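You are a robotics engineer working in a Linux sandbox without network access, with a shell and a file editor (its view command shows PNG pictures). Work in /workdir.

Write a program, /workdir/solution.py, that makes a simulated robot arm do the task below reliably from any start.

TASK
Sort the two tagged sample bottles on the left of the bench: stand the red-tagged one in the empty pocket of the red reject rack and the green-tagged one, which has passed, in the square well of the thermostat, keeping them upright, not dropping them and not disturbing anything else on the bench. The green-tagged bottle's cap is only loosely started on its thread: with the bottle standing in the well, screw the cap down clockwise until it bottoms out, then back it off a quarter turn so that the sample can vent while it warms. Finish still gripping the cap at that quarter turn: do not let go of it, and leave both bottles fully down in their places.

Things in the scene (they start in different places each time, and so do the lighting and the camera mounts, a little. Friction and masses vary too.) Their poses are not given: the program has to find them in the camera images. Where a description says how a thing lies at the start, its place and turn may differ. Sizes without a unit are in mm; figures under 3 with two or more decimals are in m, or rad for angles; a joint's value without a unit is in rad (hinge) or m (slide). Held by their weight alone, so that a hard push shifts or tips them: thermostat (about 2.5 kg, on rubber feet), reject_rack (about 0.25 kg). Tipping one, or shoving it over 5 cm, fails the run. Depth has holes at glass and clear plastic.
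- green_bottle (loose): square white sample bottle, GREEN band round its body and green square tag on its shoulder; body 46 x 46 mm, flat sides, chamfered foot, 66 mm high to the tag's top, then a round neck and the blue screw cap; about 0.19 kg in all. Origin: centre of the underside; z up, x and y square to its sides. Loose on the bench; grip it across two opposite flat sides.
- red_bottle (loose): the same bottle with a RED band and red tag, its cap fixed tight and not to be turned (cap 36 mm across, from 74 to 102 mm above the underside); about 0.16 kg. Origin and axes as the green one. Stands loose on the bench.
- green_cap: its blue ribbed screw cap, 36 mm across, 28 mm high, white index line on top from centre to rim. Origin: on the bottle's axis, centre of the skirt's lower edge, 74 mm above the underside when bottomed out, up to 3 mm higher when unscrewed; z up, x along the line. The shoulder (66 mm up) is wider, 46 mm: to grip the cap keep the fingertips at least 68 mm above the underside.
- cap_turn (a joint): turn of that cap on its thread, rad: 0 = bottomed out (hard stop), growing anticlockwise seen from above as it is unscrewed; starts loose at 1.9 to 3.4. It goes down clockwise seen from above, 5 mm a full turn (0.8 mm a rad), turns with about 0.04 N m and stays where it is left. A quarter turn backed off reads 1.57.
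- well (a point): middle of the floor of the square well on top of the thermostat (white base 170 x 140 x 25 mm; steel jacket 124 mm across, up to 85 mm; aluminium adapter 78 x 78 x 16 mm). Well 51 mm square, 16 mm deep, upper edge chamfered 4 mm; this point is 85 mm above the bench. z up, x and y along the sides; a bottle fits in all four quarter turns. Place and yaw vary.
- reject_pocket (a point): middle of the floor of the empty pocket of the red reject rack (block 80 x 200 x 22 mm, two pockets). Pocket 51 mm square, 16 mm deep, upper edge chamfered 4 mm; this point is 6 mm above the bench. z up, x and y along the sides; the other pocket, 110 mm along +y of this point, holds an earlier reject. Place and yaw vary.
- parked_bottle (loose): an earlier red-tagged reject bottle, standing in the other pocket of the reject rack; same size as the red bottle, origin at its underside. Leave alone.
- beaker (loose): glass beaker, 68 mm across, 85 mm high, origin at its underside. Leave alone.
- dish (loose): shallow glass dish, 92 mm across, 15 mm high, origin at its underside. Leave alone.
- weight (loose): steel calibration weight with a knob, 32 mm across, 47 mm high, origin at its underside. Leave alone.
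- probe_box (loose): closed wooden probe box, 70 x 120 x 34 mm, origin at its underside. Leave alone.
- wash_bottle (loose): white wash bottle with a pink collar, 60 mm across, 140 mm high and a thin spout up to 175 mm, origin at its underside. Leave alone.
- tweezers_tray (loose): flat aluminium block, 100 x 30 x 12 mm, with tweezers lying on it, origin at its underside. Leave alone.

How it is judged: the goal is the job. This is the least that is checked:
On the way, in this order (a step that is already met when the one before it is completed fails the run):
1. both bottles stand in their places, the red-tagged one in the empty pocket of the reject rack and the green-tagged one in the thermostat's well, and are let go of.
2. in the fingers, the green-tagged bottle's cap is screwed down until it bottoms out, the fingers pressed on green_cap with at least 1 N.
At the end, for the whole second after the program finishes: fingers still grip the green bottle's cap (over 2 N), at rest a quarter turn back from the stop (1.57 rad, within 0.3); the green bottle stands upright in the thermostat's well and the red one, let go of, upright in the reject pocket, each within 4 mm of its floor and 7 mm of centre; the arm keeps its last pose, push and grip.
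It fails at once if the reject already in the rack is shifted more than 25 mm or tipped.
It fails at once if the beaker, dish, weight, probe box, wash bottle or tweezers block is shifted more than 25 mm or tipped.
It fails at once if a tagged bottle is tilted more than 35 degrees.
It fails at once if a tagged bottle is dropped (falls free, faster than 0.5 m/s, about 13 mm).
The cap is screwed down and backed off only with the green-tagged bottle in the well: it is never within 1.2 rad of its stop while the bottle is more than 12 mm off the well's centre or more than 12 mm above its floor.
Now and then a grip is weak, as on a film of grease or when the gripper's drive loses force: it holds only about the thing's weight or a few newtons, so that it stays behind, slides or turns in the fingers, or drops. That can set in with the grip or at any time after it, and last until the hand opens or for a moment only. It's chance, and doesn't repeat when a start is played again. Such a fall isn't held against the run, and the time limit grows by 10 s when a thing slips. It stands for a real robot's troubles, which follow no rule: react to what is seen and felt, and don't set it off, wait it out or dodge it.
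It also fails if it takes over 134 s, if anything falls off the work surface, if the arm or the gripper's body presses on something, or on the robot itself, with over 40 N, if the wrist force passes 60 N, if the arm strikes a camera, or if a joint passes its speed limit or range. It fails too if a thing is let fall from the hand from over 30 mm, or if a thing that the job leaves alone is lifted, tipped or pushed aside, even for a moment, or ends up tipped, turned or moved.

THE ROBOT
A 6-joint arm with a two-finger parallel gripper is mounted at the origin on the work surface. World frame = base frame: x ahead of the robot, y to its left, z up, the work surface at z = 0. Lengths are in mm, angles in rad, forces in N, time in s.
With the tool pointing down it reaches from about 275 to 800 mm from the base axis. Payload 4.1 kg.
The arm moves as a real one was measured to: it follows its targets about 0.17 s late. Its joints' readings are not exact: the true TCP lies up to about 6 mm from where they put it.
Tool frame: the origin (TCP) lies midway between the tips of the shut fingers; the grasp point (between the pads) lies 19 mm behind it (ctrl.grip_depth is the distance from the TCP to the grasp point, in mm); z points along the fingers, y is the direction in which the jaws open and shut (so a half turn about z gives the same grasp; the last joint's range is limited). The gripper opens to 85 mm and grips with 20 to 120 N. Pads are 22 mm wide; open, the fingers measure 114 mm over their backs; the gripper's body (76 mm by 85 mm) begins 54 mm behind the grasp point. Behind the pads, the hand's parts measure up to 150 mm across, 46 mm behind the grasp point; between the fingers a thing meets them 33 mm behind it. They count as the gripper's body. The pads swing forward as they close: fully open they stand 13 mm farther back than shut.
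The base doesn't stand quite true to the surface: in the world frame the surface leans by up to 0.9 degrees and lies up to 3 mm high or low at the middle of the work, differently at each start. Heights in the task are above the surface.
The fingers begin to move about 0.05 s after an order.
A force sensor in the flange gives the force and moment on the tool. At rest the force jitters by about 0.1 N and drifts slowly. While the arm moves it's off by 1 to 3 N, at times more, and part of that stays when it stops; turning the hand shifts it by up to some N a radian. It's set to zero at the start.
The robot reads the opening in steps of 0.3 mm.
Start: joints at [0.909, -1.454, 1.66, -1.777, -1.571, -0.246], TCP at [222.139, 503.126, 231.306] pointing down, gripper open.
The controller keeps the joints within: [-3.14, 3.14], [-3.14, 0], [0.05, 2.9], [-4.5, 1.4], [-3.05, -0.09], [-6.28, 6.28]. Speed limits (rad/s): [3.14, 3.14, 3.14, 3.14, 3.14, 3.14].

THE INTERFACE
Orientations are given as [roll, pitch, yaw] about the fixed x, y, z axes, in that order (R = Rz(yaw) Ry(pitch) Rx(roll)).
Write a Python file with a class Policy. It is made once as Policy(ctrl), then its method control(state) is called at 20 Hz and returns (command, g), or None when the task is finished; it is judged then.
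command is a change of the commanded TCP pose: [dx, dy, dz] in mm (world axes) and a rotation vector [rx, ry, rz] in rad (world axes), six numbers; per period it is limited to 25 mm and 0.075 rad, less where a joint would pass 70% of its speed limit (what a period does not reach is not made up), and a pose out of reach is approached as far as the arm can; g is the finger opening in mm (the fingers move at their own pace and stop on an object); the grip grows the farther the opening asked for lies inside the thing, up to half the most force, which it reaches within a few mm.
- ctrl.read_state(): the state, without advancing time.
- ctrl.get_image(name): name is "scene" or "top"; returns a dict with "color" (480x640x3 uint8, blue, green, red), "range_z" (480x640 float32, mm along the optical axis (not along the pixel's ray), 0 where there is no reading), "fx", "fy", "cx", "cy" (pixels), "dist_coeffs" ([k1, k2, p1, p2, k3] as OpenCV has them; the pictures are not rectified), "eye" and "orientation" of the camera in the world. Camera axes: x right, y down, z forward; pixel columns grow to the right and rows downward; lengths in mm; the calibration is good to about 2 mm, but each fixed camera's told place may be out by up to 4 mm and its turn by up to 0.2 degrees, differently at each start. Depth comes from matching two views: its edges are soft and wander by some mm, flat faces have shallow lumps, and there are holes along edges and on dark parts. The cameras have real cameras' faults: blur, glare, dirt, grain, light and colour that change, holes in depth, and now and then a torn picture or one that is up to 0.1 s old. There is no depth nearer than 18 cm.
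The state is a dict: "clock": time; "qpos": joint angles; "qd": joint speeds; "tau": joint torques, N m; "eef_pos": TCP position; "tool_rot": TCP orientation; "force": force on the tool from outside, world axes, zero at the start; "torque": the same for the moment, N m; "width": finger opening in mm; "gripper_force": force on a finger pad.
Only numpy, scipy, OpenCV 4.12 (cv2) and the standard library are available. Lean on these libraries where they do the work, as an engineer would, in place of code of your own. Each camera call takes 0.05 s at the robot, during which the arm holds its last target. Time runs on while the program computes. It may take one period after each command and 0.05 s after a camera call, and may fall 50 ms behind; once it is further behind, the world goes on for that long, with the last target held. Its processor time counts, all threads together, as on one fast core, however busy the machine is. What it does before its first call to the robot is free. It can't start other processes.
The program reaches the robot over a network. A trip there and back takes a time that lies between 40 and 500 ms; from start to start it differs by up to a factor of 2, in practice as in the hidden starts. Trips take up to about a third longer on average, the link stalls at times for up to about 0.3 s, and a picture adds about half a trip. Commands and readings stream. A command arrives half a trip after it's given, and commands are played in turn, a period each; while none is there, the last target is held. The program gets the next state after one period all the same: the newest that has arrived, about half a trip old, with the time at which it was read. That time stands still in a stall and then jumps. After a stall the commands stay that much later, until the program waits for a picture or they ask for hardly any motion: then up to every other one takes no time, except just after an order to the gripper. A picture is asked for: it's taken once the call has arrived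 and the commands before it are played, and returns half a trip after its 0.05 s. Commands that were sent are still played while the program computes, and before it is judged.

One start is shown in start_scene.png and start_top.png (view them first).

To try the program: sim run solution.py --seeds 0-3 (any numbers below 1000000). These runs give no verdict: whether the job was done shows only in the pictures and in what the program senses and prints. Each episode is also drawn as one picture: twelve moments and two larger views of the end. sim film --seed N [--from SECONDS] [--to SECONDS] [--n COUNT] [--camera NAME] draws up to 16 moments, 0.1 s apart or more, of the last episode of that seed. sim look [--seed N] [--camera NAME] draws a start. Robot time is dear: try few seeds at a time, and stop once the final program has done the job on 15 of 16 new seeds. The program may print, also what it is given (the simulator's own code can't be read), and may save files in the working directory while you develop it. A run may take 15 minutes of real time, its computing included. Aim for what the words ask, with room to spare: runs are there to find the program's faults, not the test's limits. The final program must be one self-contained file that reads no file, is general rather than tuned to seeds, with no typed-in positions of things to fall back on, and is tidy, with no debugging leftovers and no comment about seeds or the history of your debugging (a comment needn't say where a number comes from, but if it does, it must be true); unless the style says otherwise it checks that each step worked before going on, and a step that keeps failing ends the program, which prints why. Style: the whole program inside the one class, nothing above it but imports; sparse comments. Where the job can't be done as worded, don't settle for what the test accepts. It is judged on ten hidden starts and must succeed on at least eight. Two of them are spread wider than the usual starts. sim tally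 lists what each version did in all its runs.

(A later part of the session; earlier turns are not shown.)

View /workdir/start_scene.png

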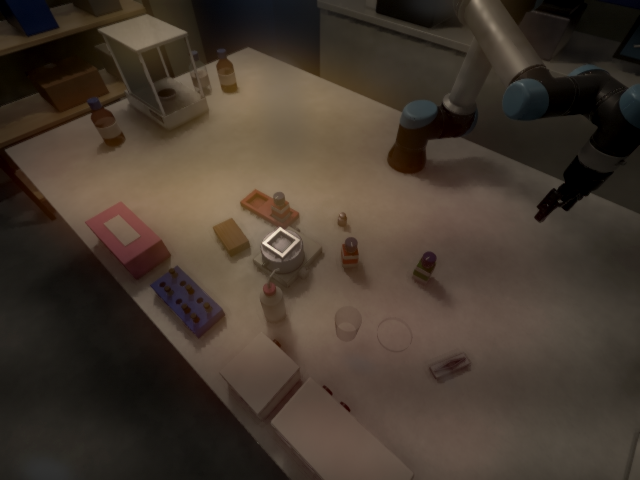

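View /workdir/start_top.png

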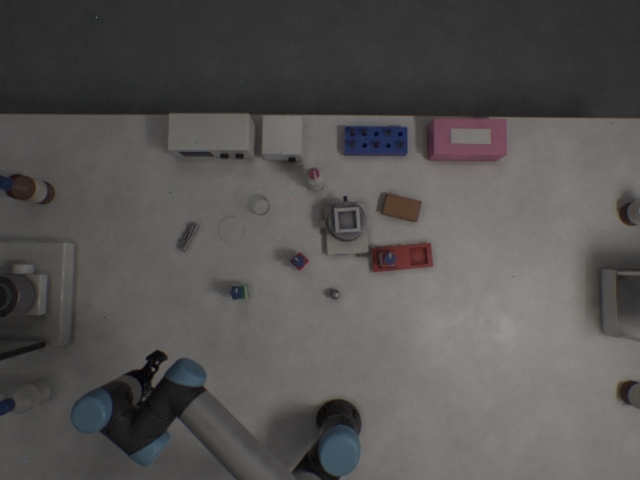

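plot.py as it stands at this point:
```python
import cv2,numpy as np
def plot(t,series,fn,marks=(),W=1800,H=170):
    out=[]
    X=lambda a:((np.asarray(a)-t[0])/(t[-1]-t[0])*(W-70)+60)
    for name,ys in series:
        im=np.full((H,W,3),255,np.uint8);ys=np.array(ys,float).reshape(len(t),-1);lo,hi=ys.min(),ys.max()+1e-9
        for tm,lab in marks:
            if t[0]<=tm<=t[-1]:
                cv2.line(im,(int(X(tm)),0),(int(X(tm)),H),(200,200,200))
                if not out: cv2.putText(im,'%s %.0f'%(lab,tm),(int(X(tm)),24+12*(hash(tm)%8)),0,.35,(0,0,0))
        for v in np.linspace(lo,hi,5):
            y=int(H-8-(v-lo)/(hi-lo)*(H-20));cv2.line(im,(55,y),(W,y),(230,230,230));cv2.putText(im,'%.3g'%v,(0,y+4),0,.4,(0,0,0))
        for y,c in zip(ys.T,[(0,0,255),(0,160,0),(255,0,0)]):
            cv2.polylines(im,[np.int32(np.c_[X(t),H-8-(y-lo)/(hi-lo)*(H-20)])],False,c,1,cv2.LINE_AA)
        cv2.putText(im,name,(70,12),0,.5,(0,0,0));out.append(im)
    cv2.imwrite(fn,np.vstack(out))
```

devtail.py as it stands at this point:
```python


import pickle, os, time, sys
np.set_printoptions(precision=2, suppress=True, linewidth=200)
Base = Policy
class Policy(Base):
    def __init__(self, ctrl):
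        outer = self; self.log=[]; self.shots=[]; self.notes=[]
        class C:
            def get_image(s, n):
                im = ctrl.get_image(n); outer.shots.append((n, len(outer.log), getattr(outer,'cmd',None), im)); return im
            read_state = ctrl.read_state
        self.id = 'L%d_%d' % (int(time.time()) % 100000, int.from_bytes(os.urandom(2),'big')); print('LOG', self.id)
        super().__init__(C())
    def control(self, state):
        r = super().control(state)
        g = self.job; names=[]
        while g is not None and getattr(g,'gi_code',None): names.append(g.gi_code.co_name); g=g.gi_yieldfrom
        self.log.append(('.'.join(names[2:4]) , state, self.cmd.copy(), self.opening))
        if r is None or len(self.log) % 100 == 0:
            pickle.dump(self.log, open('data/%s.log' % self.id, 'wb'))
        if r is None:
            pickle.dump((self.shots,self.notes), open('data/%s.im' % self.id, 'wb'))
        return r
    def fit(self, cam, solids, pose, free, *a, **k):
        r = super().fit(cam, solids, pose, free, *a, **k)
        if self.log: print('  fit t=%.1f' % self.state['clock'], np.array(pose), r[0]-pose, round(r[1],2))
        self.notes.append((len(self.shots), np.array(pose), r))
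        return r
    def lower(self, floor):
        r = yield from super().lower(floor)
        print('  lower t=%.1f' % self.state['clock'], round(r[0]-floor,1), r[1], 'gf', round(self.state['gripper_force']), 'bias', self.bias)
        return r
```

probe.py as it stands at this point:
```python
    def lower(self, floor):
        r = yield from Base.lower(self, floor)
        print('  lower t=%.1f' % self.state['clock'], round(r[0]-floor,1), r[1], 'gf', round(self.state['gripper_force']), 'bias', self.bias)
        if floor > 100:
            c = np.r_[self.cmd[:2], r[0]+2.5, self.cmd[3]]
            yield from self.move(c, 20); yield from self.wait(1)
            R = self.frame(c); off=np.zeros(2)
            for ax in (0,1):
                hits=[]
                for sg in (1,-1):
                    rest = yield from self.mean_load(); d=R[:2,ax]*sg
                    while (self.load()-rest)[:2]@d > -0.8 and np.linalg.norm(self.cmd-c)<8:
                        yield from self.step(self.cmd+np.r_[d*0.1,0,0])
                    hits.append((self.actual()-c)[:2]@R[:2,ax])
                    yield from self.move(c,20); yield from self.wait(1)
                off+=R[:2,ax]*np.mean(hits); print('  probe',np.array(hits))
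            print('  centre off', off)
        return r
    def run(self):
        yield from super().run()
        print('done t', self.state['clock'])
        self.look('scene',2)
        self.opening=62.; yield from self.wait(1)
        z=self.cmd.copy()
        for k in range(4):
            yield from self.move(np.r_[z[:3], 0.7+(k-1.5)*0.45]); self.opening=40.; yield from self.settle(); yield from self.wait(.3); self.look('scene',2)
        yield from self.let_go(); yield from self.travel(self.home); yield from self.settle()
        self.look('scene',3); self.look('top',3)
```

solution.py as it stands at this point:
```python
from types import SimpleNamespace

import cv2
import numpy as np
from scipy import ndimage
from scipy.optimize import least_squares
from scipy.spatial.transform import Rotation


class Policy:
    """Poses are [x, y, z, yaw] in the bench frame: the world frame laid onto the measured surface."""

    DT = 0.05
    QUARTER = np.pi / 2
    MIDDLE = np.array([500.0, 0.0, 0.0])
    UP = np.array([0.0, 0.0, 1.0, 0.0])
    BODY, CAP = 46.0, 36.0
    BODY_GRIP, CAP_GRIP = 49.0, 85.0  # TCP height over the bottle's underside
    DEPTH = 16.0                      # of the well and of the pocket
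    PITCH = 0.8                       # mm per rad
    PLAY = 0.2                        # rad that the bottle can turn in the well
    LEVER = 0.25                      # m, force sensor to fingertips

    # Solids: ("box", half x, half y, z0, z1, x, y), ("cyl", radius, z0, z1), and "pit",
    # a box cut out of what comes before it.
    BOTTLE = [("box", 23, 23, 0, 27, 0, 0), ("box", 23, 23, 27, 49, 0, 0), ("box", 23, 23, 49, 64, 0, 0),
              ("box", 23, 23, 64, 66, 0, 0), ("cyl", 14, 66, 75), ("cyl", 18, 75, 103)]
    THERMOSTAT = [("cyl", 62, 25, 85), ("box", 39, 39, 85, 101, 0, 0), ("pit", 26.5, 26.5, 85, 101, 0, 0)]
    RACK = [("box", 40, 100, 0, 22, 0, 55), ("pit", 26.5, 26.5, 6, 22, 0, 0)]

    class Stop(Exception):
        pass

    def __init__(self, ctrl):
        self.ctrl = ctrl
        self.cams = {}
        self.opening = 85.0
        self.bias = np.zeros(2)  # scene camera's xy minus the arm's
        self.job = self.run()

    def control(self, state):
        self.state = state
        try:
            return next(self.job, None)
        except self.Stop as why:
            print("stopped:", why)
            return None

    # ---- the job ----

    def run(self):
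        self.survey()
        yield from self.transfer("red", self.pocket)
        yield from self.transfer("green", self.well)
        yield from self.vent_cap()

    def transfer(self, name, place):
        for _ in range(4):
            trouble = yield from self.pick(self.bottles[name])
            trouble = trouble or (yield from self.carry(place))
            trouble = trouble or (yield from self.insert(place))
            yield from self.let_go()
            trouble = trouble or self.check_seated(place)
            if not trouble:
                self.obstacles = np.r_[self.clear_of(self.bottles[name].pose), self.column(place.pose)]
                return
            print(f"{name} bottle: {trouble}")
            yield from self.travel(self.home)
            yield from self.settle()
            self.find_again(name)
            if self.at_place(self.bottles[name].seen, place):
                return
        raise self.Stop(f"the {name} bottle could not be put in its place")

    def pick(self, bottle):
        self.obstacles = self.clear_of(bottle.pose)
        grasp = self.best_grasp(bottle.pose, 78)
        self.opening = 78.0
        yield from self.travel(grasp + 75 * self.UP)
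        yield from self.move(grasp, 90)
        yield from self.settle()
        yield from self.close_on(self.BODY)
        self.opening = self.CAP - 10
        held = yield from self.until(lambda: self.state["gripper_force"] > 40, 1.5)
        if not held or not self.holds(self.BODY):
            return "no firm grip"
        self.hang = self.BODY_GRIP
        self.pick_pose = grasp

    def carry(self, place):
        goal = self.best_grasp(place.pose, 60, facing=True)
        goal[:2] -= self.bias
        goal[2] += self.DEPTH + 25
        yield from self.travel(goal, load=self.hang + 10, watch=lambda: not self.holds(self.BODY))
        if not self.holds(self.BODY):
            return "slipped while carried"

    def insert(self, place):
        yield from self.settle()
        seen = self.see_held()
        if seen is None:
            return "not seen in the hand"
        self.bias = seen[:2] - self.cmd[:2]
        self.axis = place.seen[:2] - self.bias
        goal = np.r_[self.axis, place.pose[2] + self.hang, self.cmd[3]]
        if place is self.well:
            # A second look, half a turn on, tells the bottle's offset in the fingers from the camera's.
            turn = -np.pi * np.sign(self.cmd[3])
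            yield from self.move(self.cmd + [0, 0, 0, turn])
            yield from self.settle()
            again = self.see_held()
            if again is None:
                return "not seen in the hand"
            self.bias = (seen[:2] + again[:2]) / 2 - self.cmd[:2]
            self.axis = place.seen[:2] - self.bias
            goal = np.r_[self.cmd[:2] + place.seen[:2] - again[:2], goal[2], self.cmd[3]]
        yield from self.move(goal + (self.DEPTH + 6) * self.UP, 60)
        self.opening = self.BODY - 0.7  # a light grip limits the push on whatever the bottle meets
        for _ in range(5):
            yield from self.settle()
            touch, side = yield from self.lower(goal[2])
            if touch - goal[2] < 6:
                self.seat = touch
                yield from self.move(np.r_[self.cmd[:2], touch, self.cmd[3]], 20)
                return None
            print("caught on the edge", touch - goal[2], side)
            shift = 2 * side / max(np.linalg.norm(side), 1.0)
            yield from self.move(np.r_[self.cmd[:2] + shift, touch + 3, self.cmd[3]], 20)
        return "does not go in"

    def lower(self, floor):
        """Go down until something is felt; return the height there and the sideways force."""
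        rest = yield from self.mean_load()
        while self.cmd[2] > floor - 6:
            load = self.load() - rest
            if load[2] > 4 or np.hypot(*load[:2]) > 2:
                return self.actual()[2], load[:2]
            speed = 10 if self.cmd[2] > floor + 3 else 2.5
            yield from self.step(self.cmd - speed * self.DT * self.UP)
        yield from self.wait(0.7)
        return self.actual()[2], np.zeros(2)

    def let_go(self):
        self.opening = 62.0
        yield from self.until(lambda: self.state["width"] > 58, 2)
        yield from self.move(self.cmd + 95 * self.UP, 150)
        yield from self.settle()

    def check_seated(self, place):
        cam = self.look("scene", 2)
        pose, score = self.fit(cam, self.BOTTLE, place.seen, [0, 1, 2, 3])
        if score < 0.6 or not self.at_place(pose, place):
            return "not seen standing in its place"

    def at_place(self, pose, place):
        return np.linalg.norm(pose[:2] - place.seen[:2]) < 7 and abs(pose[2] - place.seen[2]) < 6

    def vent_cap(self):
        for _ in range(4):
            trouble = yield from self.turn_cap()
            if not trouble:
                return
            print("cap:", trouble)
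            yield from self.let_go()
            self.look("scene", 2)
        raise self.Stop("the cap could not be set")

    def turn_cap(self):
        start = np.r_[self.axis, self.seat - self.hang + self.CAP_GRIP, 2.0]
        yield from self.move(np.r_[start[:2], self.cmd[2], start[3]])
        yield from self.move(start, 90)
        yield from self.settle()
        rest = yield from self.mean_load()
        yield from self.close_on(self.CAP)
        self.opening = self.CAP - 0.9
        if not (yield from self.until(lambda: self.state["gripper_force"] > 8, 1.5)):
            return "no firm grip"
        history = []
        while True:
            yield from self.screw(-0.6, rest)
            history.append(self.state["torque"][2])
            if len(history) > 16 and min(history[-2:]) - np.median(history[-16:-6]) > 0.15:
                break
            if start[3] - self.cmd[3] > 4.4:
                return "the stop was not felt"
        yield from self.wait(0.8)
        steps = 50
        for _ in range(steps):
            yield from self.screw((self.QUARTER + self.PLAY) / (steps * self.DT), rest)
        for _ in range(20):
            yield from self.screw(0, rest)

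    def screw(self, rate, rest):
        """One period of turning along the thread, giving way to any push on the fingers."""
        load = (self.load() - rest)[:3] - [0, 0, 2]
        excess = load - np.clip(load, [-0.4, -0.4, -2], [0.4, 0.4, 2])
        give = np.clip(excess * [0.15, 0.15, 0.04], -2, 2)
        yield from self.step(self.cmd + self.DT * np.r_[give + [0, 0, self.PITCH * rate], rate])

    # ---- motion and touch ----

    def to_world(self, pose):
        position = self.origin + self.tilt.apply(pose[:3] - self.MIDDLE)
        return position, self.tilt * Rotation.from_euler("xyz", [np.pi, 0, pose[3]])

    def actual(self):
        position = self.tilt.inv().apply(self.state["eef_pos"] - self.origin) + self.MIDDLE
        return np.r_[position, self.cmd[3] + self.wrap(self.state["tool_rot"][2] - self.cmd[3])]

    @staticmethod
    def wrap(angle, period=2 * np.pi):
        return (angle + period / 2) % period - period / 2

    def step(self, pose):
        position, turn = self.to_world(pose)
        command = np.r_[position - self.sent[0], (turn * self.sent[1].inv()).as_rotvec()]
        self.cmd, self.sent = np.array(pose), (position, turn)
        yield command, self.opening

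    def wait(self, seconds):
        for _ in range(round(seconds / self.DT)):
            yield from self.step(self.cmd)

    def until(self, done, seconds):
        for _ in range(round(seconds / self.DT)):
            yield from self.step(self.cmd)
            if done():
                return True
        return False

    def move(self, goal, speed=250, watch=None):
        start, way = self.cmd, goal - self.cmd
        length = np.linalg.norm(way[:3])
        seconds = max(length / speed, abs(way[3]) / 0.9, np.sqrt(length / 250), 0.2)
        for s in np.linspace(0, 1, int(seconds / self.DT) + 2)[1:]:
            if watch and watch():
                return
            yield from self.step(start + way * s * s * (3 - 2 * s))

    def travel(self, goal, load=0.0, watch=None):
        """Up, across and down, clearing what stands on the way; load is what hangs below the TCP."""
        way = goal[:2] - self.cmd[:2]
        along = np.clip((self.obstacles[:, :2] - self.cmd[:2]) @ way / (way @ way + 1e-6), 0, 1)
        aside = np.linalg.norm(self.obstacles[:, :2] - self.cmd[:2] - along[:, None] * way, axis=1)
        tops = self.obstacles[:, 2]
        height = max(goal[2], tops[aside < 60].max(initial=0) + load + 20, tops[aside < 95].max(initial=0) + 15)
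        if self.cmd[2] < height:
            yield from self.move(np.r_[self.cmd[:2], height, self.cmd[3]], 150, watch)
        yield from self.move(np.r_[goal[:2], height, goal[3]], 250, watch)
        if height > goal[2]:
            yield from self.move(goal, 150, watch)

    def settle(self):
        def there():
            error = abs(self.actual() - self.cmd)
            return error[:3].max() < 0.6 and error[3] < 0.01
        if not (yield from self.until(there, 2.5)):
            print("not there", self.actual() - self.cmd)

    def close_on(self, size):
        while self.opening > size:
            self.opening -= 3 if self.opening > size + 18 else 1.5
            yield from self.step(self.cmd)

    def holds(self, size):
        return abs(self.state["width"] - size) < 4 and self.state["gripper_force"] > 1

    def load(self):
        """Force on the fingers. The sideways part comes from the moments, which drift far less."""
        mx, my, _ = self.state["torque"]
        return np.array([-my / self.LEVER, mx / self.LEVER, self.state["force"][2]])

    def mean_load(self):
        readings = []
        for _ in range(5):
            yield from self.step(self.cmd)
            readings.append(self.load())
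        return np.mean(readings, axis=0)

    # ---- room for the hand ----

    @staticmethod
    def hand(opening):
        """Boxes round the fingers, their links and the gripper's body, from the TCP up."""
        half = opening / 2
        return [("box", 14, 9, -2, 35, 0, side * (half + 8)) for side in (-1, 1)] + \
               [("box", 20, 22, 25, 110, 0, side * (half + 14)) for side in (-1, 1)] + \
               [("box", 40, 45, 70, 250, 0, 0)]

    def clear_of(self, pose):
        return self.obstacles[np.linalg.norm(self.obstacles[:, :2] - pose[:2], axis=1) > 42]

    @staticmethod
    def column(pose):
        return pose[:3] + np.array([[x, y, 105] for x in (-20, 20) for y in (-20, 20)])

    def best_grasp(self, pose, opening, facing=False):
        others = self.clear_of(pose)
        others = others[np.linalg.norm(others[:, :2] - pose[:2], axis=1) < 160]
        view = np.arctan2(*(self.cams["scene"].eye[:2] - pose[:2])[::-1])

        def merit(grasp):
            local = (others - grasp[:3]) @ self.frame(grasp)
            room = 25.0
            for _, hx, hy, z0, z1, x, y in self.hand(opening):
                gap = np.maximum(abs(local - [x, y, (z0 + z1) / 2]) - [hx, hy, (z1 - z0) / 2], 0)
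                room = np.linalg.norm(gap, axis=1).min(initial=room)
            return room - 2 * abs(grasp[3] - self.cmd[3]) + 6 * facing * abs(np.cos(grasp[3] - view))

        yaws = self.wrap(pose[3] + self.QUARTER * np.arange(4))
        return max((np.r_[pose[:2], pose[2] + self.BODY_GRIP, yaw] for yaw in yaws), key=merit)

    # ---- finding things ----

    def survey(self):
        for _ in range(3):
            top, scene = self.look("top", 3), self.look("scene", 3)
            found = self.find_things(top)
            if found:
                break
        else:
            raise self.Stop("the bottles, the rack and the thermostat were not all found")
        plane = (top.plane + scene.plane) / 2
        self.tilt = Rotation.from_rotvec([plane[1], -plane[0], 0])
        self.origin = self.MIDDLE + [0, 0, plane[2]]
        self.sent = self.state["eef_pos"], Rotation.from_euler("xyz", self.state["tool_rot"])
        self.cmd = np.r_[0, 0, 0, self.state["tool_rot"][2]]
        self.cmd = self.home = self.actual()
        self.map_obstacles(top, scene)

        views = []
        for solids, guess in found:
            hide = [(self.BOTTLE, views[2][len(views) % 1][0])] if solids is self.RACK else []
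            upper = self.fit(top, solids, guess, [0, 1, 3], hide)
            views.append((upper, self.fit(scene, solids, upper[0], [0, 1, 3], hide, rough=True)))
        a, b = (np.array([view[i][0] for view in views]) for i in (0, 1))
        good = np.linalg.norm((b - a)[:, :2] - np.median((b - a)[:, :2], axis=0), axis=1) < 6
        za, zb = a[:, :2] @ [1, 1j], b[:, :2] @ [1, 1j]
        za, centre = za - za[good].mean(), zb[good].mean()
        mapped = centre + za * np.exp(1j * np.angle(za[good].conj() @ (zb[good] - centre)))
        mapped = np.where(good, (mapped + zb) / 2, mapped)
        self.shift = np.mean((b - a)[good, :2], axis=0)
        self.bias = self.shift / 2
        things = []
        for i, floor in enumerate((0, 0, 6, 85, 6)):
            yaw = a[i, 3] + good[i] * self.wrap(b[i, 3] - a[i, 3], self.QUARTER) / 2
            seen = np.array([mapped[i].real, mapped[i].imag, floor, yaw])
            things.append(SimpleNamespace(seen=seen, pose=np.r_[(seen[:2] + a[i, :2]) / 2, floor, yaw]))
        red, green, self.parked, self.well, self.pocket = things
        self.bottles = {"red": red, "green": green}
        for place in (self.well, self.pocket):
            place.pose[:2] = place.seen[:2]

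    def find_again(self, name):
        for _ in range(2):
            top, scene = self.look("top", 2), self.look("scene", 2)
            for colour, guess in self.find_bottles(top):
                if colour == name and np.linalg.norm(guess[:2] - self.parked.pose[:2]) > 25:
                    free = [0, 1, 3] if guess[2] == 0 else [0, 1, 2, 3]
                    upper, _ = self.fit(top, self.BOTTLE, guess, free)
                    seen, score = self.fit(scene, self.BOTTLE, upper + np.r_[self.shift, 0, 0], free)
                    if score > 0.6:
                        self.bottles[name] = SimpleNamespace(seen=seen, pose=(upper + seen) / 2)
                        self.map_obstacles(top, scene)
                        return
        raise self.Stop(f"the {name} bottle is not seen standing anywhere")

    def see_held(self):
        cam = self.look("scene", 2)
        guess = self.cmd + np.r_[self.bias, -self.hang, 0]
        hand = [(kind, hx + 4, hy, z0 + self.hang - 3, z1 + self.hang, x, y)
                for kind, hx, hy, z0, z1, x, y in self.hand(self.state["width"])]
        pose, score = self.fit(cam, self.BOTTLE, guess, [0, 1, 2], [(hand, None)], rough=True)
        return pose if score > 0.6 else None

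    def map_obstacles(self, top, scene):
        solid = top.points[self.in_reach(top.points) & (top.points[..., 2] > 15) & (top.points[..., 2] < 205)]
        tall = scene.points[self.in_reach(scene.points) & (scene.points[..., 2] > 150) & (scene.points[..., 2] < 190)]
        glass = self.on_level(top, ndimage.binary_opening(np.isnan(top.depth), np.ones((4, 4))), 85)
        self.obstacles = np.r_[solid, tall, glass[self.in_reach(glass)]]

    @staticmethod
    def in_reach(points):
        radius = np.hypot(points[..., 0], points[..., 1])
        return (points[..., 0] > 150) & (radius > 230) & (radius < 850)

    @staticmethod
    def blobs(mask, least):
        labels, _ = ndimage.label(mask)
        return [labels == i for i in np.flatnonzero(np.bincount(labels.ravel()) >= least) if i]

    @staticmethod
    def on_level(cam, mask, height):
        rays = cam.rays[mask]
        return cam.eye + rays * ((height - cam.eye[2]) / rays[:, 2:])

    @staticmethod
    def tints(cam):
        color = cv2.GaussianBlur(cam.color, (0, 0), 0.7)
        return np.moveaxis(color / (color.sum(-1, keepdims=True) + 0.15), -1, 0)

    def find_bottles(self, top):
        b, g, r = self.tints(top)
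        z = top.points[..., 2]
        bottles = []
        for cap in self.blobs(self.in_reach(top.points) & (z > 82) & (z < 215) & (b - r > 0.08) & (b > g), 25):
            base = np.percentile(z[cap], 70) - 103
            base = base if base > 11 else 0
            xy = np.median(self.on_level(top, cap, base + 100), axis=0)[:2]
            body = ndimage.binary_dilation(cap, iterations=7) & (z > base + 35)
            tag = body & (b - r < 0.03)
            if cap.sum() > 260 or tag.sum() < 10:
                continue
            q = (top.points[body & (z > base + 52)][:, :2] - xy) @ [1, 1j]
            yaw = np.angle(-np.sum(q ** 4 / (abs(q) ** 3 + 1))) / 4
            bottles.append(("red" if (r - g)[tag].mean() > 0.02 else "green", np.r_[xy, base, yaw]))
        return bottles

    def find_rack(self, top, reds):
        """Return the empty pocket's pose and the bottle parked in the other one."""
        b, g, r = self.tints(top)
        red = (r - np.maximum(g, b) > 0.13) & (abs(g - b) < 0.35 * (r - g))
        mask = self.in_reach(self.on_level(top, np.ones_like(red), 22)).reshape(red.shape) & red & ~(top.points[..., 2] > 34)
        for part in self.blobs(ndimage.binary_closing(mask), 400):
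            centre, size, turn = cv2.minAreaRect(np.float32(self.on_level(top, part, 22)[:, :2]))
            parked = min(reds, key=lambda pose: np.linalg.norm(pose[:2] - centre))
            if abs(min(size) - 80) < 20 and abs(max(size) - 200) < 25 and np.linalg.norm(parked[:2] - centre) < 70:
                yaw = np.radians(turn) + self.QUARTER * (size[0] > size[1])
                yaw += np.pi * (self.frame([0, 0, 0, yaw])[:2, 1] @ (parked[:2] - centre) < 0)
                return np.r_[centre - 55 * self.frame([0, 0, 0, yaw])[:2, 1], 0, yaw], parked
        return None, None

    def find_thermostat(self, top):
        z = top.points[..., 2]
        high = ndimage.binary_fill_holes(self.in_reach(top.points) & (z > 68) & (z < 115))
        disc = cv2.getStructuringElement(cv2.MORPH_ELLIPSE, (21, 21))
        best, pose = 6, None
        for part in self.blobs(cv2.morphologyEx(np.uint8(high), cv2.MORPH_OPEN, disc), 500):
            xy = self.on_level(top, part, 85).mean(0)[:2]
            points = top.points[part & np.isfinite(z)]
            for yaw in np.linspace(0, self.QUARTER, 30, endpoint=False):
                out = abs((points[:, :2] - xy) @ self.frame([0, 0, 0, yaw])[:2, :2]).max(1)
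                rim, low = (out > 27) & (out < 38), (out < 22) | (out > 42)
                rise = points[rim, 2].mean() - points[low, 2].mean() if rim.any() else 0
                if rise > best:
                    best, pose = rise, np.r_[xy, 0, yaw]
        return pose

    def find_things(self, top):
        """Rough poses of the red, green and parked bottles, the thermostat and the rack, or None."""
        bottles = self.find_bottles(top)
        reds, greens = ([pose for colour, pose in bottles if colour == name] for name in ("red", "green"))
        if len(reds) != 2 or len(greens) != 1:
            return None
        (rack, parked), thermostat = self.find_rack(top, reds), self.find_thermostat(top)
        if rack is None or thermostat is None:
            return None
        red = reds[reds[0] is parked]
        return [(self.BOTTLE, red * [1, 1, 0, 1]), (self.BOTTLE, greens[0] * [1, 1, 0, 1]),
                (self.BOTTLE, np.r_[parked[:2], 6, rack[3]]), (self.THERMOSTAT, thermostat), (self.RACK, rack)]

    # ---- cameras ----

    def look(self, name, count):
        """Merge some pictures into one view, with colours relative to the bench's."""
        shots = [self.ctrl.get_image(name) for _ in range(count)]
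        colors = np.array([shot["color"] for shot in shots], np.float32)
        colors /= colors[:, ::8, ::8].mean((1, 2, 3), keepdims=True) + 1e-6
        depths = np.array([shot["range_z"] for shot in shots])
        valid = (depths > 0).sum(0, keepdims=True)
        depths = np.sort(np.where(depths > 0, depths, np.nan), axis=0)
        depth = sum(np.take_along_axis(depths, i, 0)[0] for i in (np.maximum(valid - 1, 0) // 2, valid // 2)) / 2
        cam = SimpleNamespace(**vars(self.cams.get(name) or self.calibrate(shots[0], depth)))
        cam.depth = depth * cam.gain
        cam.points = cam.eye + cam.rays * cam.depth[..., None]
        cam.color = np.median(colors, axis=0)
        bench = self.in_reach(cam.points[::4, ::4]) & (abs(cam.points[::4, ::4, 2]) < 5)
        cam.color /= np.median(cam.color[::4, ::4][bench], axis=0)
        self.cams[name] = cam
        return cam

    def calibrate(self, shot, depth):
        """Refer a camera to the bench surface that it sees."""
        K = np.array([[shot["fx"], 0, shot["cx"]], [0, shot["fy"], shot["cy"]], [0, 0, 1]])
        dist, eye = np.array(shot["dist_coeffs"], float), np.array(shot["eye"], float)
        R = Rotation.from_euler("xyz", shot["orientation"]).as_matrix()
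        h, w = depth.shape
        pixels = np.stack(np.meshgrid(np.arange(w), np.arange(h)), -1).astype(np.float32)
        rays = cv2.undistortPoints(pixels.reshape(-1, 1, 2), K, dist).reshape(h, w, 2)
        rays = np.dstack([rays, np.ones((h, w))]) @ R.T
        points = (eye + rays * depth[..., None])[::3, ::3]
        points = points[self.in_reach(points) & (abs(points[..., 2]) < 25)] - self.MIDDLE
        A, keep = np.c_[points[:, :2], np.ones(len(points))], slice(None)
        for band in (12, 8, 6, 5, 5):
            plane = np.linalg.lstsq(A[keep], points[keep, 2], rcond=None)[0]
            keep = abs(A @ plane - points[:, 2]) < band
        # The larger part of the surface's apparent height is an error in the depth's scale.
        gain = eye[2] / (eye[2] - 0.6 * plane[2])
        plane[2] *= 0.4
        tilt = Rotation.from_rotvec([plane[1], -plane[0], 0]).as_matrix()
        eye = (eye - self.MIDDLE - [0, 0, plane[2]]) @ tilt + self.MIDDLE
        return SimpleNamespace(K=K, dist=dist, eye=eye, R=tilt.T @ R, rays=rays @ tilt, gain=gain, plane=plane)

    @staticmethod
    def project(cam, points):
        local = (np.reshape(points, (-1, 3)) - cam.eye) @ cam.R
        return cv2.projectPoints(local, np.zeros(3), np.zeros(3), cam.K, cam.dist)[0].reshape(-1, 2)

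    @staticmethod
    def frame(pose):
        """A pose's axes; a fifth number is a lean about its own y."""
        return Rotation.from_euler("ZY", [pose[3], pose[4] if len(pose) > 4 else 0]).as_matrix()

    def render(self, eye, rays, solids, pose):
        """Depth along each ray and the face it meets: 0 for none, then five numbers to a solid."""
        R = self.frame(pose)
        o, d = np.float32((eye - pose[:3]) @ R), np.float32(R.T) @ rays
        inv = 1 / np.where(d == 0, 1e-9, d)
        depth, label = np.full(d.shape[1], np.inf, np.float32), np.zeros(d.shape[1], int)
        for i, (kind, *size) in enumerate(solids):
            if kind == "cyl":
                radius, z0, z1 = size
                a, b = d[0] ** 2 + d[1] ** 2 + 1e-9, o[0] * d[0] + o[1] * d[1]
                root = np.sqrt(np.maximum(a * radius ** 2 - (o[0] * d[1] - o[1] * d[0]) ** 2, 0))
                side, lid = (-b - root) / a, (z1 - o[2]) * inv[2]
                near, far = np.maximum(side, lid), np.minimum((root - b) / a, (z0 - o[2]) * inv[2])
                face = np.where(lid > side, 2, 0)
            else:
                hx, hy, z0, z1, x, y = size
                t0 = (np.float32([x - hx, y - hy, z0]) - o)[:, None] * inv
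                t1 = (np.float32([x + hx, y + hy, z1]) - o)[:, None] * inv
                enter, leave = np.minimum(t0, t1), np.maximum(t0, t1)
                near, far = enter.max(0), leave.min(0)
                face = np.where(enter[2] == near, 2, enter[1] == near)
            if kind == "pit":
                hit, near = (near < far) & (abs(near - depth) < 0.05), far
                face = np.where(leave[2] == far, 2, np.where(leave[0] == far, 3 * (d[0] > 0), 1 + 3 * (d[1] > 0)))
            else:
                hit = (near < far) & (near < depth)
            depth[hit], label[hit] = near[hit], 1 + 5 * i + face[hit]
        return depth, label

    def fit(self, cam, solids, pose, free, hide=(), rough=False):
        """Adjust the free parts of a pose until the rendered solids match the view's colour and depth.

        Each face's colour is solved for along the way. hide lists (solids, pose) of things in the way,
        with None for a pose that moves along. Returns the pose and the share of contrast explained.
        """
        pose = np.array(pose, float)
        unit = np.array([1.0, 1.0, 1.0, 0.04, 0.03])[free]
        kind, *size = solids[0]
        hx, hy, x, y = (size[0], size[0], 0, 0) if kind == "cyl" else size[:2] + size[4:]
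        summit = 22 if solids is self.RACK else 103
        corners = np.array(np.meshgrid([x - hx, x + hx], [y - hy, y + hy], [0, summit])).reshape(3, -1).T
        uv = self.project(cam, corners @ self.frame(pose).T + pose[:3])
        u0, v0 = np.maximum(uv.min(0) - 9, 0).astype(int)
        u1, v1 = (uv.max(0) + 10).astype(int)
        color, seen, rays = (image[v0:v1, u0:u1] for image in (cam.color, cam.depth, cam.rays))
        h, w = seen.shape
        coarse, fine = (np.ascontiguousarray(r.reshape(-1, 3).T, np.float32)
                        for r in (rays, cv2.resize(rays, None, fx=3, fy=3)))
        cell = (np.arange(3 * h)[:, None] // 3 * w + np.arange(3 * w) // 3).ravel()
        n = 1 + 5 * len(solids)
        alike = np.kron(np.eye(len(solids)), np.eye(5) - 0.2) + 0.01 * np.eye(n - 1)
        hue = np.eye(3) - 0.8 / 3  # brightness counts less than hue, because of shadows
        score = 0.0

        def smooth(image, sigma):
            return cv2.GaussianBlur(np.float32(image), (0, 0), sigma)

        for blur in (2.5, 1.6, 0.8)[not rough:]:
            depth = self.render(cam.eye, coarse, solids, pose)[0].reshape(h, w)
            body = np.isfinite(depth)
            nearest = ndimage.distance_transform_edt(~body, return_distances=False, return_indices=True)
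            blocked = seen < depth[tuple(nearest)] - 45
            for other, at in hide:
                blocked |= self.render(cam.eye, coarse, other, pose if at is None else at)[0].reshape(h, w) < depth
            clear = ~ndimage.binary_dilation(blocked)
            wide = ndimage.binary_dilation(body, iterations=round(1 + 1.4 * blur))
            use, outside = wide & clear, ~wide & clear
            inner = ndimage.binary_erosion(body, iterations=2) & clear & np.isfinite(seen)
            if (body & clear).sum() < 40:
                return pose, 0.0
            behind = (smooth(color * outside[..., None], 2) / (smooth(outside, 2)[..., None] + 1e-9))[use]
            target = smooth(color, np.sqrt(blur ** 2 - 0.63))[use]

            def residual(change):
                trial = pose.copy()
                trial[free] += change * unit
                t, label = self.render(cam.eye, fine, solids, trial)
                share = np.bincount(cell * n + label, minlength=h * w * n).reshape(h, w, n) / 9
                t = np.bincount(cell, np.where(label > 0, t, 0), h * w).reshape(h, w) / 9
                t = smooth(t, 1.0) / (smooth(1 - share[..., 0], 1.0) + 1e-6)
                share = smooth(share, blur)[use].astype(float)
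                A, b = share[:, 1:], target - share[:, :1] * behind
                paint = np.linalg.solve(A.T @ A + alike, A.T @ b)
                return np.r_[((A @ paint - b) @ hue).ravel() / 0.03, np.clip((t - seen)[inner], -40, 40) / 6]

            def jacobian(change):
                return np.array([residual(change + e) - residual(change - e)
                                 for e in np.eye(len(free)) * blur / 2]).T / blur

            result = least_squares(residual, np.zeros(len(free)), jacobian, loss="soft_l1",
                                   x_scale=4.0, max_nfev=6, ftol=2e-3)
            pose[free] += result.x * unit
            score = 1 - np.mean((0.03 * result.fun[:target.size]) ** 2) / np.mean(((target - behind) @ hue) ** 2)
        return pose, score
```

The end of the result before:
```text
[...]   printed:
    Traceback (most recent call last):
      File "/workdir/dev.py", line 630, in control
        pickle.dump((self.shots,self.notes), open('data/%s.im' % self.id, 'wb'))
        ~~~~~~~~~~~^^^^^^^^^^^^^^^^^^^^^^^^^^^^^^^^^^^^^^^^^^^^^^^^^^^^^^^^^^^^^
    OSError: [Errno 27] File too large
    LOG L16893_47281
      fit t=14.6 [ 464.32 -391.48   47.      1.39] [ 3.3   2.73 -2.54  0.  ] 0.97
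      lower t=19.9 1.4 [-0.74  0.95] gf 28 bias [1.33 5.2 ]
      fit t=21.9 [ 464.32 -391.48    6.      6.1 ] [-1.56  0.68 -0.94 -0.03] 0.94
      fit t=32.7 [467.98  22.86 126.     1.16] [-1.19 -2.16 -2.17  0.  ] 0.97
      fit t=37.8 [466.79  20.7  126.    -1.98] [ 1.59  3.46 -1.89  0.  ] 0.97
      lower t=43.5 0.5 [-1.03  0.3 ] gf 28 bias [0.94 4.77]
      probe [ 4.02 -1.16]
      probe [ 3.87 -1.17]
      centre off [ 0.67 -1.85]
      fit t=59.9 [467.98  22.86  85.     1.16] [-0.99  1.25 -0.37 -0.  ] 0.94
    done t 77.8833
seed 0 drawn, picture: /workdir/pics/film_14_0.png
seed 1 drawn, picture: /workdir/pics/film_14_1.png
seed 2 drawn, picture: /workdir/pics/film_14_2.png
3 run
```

```bash
cd /workdir; ls -la data/L*; rm data/*.im; cat > p2.py <<'E'
import pickle,numpy as np,sys
from plot import plot
L=pickle.load(open('data/%s.log'%sys.argv[1],'rb'))[1:]
a,b=(float(x) for x in sys.argv[2:4]);L=[l for l in L if a<=l[1]['clock']<=b]
g=lambda k:np.array([l[1][k] for l in L]);t=g('clock');cmd=np.array([l[2] for l in L])
marks=[(t[i],L[i][0]) for i in range(1,len(L)) if L[i][0]!=L[i-1][0]]
plot(t,[('z',np.c_[g('eef_pos')[:,2],cmd[:,2]]),('xy',cmd[:,:2]-cmd[-1,:2]),('yaw',np.c_[np.unwrap(g('tool_rot')[:,2]),cmd[:,3]]),('Fz',g('force')[:,2]),('side',np.c_[-g('torque')[:,1],g('torque')[:,0]]/.25),('Tz',g('torque')[:,2]),('w',np.c_[g('width'),[l[3] for l in L]]),('gf',g('gripper_force'))],sys.argv[4],marks)
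E
python3 p2.py L16893_55562 37 75 a.png; python3 p2.py L16893_47281 37 79 b.png
```

View /workdir/a.png

View /workdir/b.png

```text
-rw-r--r-- 1 agent agent 67108864 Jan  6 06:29 data/L16893_47281.im
-rw-r--r-- 1 agent agent   937209 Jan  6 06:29 data/L16893_47281.log
-rw-r--r-- 1 agent agent 67108864 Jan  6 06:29 data/L16893_52778.im
-rw-r--r-- 1 agent agent   912179 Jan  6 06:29 data/L16893_52778.log
-rw-r--r-- 1 agent agent 67108864 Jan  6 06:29 data/L16893_55562.im
-rw-r--r-- 1 agent agent   898379 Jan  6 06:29 data/L16893_55562.log
```

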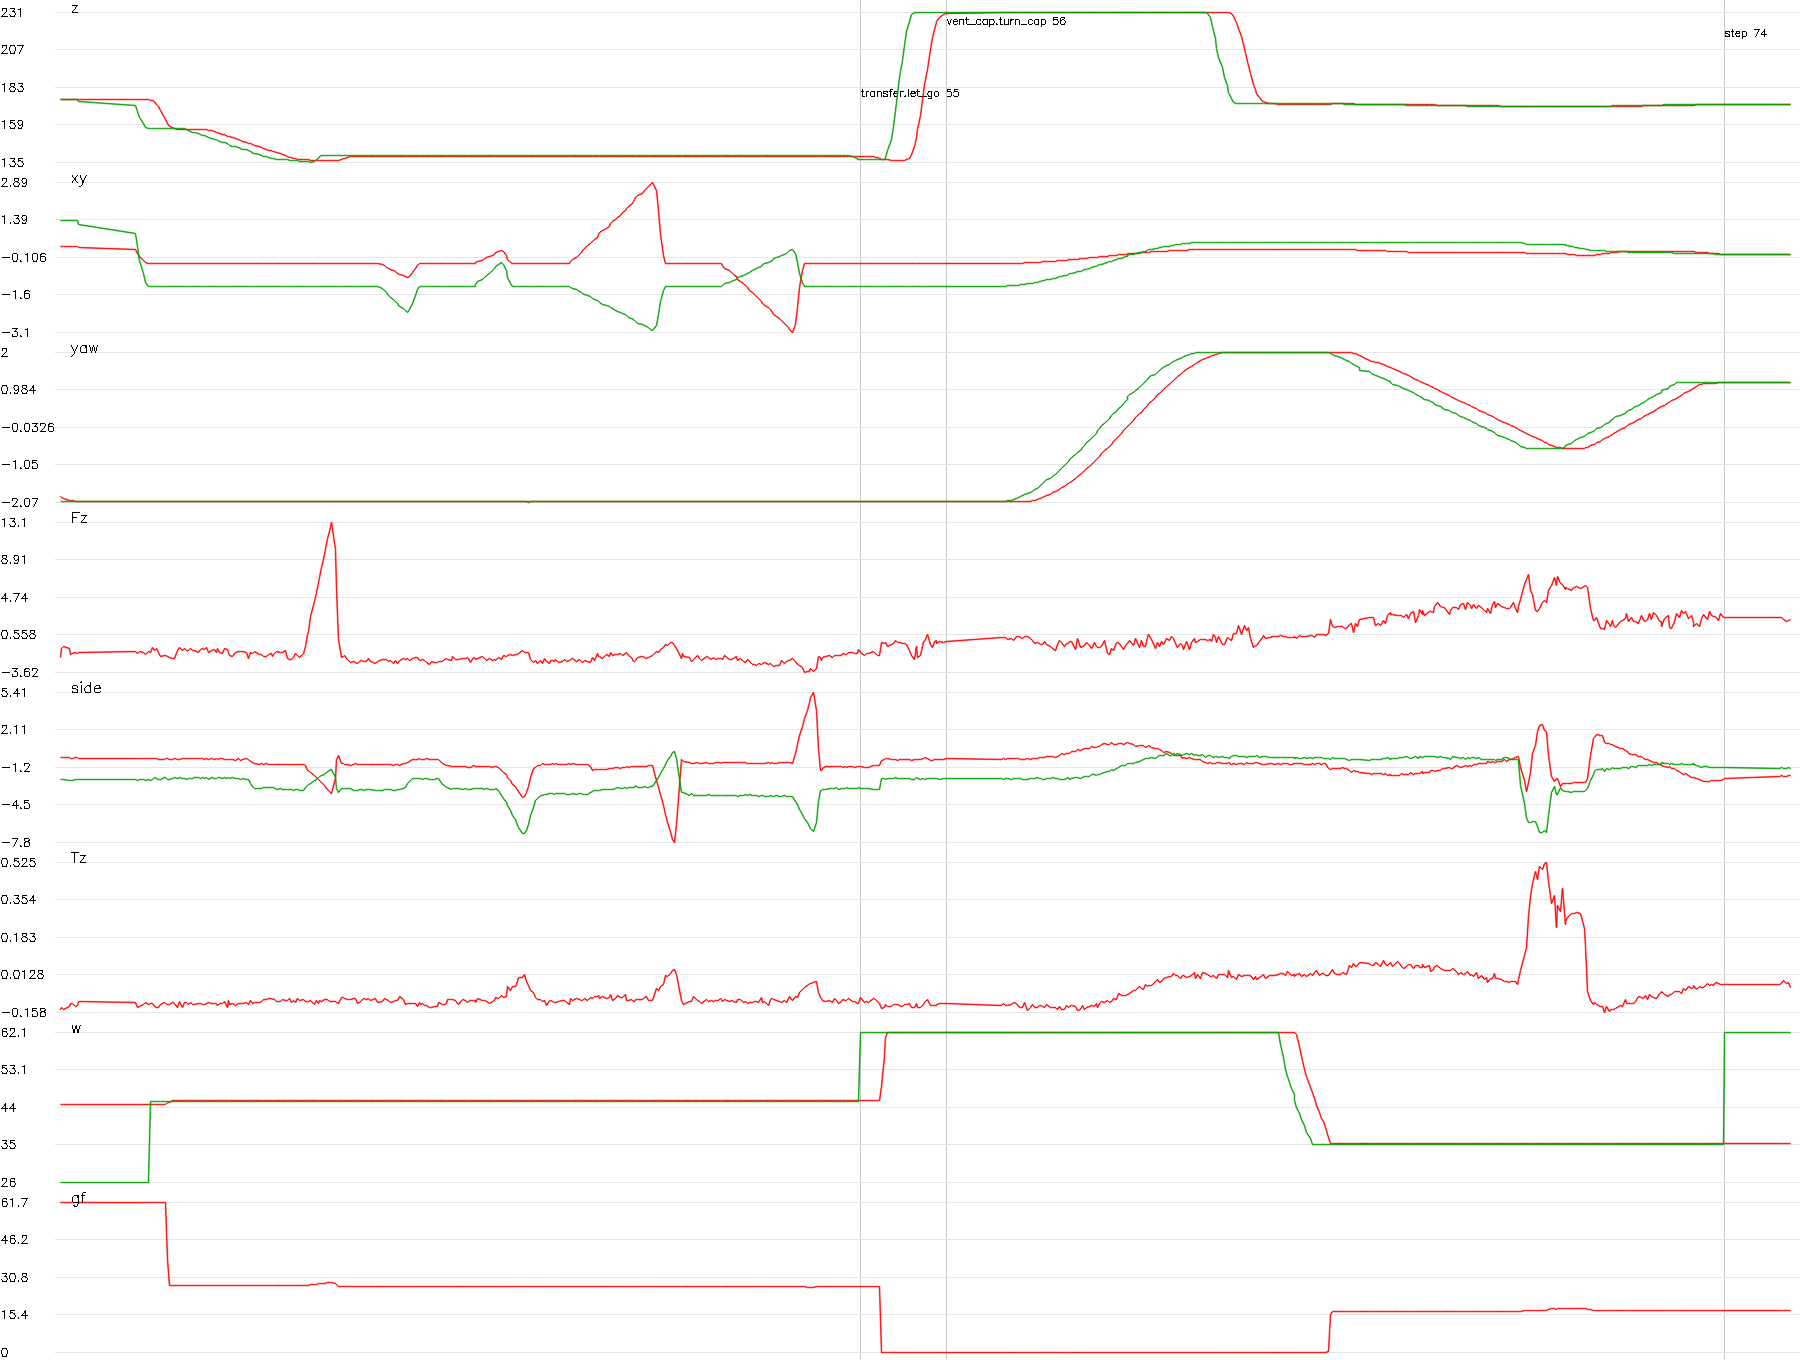

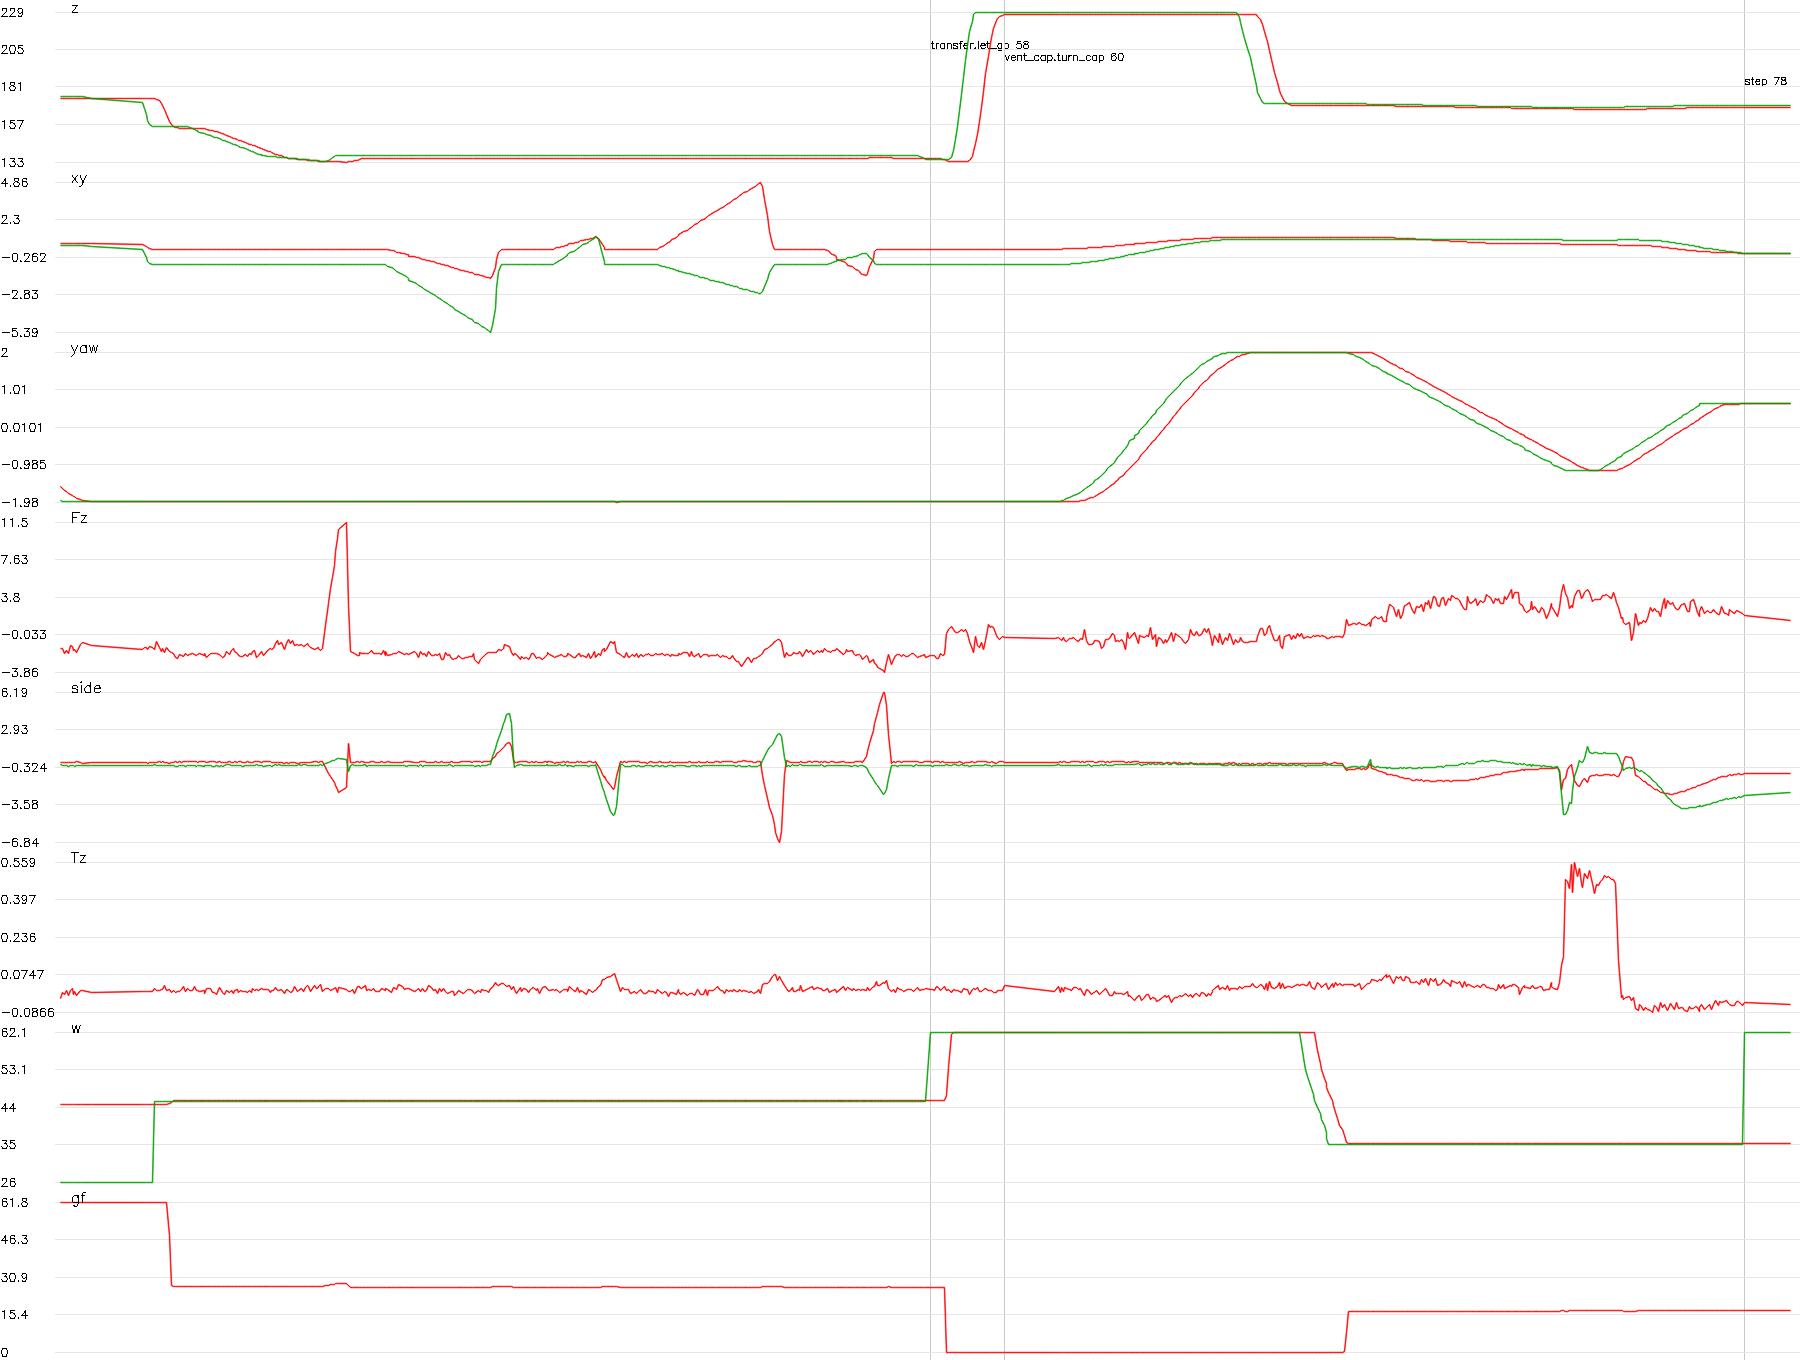

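```bash
cd /workdir; python3 - <<'E'
s=open('solution.py').read()
s=s.replace("        return pose if score > 0.6 else None","""        toward = cam.eye - pose[:3]
        pose[:3] += 2 * toward / np.linalg.norm(toward)  # soft depth edges make it seem that much too far
        return pose if score > 0.6 else None""")
s=s.replace("turn = -np.pi * np.sign(self.cmd[3])","turn = np.pi if self.cmd[3] < 2 else -np.pi").replace("self.BODY - 0.7","self.BODY - 0.2")
s=s.replace("        self.bias = seen[:2] - self.cmd[:2]\n","        self.hang = self.cmd[2] - seen[2]\n        self.bias = seen[:2] - self.cmd[:2]\n")
open('solution.py','w').write(s)
s=open('devtail.py').read()
s=s.replace("            pickle.dump((self.shots,self.notes), open('data/%s.im' % self.id, 'wb'))","""            for sh in self.shots: sh[3]['range_z']=(sh[3]['range_z']*10).astype(np.uint16)
            pickle.dump((self.shots[:36],self.notes), open('data/%s.im' % self.id, 'wb'))""")
open('devtail.py','w').write(s)
s=open('probe.py').read()
s=s.replace("        r = yield from Base.lower","        rest = yield from self.mean_load()\n        r = yield from Base.lower").replace("rest = yield from self.mean_load(); d=","d=").replace("if floor > 100:","if floor > 100:").replace("> -0.8","> -1.2")
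open('probe.py','w').write(s)
E
cat solution.py devtail.py probe.py > dev.py; sim run dev.py --seeds 3-6
```

```text
seed 3: ran (92.48 s, 2.98 s of it while the program computed)
  peaks (forces smoothed over 0.04 s; joint_speed as a share of its limit): {'wrist_N': 9.24, 'joint_speed': 0.42}
  printed:
    LOG L17051_42744
      fit t=13.7 [ 562.6  -409.04   47.      1.43] [ 1.71  3.02 -5.47  0.  ] 0.96
      lower t=19.8 -0.7 [-1.59  0.26] gf 6 bias [3.96 6.5 ]
      fit t=21.7 [ 562.6  -409.04    6.      6.15] [-1.77 -0.58 -0.58 -0.04] 0.95
      fit t=30.2 [629.05  -5.6  126.     1.66] [-4.17 -3.33 -2.36  0.  ] 0.95
      fit t=35.1 [625.77  -7.98 125.16   4.8 ] [ 0.74 -1.68  0.2   0.  ] 0.95
      lower t=40.8 0.2 [-1.37  0.02] gf 11 bias [1.5  3.75]
      probe [ 2.12 -2.97]
      probe [ 3.15 -0.97]
      centre off [1.05 0.52]
      fit t=55.4 [629.05  -5.6   85.     0.09] [-1.83 -1.64 -0.97  0.03] 0.95
    done t 72.9333
seed 4: ran (116.77 s, 2.7 s of it while the program computed)
  peaks (forces smoothed over 0.04 s; joint_speed as a share of its limit): {'wrist_N': 15.91, 'joint_speed': 0.42}
  printed:
    LOG L17051_9947
      fit t=14.8 [ 471.44 -344.24   47.      1.44] [-1.26  3.13  1.12  0.  ] 0.94
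      lower t=20.1 2.0 [-1.17  1.51] gf 9 bias [-0.02  4.26]
      fit t=22.3 [ 471.44 -344.24    6.      6.15] [-1.83 -0.02 -0.26 -0.04] 0.92
      fit t=31.5 [569.79 -42.3  126.     1.14] [-2.81 -6.9  -2.9   0.  ] 0.97
      fit t=36.8 [567.92 -48.18 124.53   4.29] [ 0.52  2.53 -1.43  0.  ] 0.97
      lower t=41.2 10.5 [ 1.8 -0.9] gf 9 bias [-1.16  0.17]
      probe [ 4.2  -4.03]
      probe [ 6.77 -1.45]
      centre off [ 2.38 -1.18]
    caught on the edge 10.501128135868953 [ 1.8 -0.9]
      lower t=62.1 0.1 [-1.42  0.43] gf 8 bias [-1.16  0.17]
      probe [ 2.54 -2.19]
      probe [ 3.38 -1.52]
      centre off [ 0.78 -0.54]
      fit t=77.6 [569.79 -42.3   85.     1.14] [-0.21 -0.34  0.62 -0.03] 0.96
    done t 94.8
seed 5: ran (94.64 s, 2.85 s of it while the program computed)
  peaks (forces smoothed over 0.04 s; joint_speed as a share of its limit): {'wrist_N': 10.56, 'joint_speed': 0.42}
  printed:
    LOG L17051_12622
      fit t=14.1 [ 527.22 -418.58   47.      1.39] [-0.04 -0.24 -3.02  0.  ] 0.95
      lower t=20.1 -0.6 [-0.69  0.7 ] gf 8 bias [ 2.17 -0.04]
      fit t=22.0 [ 527.22 -418.58    6.      6.1 ] [-2.42 -1.12 -1.66 -0.01] 0.93
      fit t=32.7 [671.37  14.77 126.     1.36] [-1.52  0.82 -1.51  0.  ] 0.97
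      fit t=37.7 [670.64  16.52 126.07   4.5 ] [-2.3  -2.44 -2.33  0.  ] 0.96
      lower t=43.4 0.9 [-1.2   0.12] gf 9 bias [0.68 0.95]
      probe [ 2.03 -3.15]
      probe [ 3.21 -1.76]
      centre off [0.83 0.39]
      fit t=58.7 [671.37  14.77  85.     1.36] [-0.8  -0.89 -0.23  0.01] 0.92
    done t 74.0417
seed 6: ran (137.47 s, 3.18 s of it while the program computed)
  peaks (forces smoothed over 0.04 s; joint_speed as a share of its limit): {'wrist_N': 19.55, 'joint_speed': 0.48}
  printed:
    LOG L17051_9469
    red bottle: slipped while carried
      fit t=15.0 [390.29 297.62   0.     0.66] [ 1.05 -2.72  0.   -0.34] 0.93
      fit t=15.0 [394.48 296.3    0.     0.32] [-1.26  1.28  0.    0.01] 0.95
      fit t=27.5 [ 464.62 -343.14   47.      1.51] [-0.46 -1.18 -0.55  0.  ] 0.95
      lower t=34.0 0.3 [-1.05  0.58] gf 9 bias [2.01 0.77]
      fit t=36.4 [ 464.62 -343.14    6.      6.22] [-0.8   0.48 -1.18  0.01] 0.89
      fit t=48.2 [613.96  28.91 126.     1.46] [-0.16 -0.46 -0.34  0.  ] 0.97
      fit t=53.9 [614.69  29.34 127.22   4.6 ] [-1.46 -2.6  -1.84  0.  ] 0.96
      lower t=58.5 12.2 [ 2.16 -0.27] gf 12 bias [2.45 0.35]
      probe [ 4.5  -5.02]
      probe [ 6.75 -1.59]
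      centre off [ 2.59 -0.04]
    caught on the edge 12.22274449601656 [ 2.16 -0.27]
      lower t=80.3 1.3 [-0.92 -0.08] gf 11 bias [2.45 0.35]
      probe [ 2.38 -2.67]
      probe [ 3.73 -1.29]
      centre off [1.23 0.  ]
      fit t=96.5 [613.96  28.91  85.     1.46] [-0.29 -0.56 -0.07 -0.01] 0.96
    done t 112.6
seed 3 drawn, picture: /workdir/pics/film_18_3.png
seed 4 drawn, picture: /workdir/pics/film_18_4.png
seed 5 drawn, picture: /workdir/pics/film_18_5.png
seed 6 drawn, picture: /workdir/pics/film_18_6.png
4 run
```

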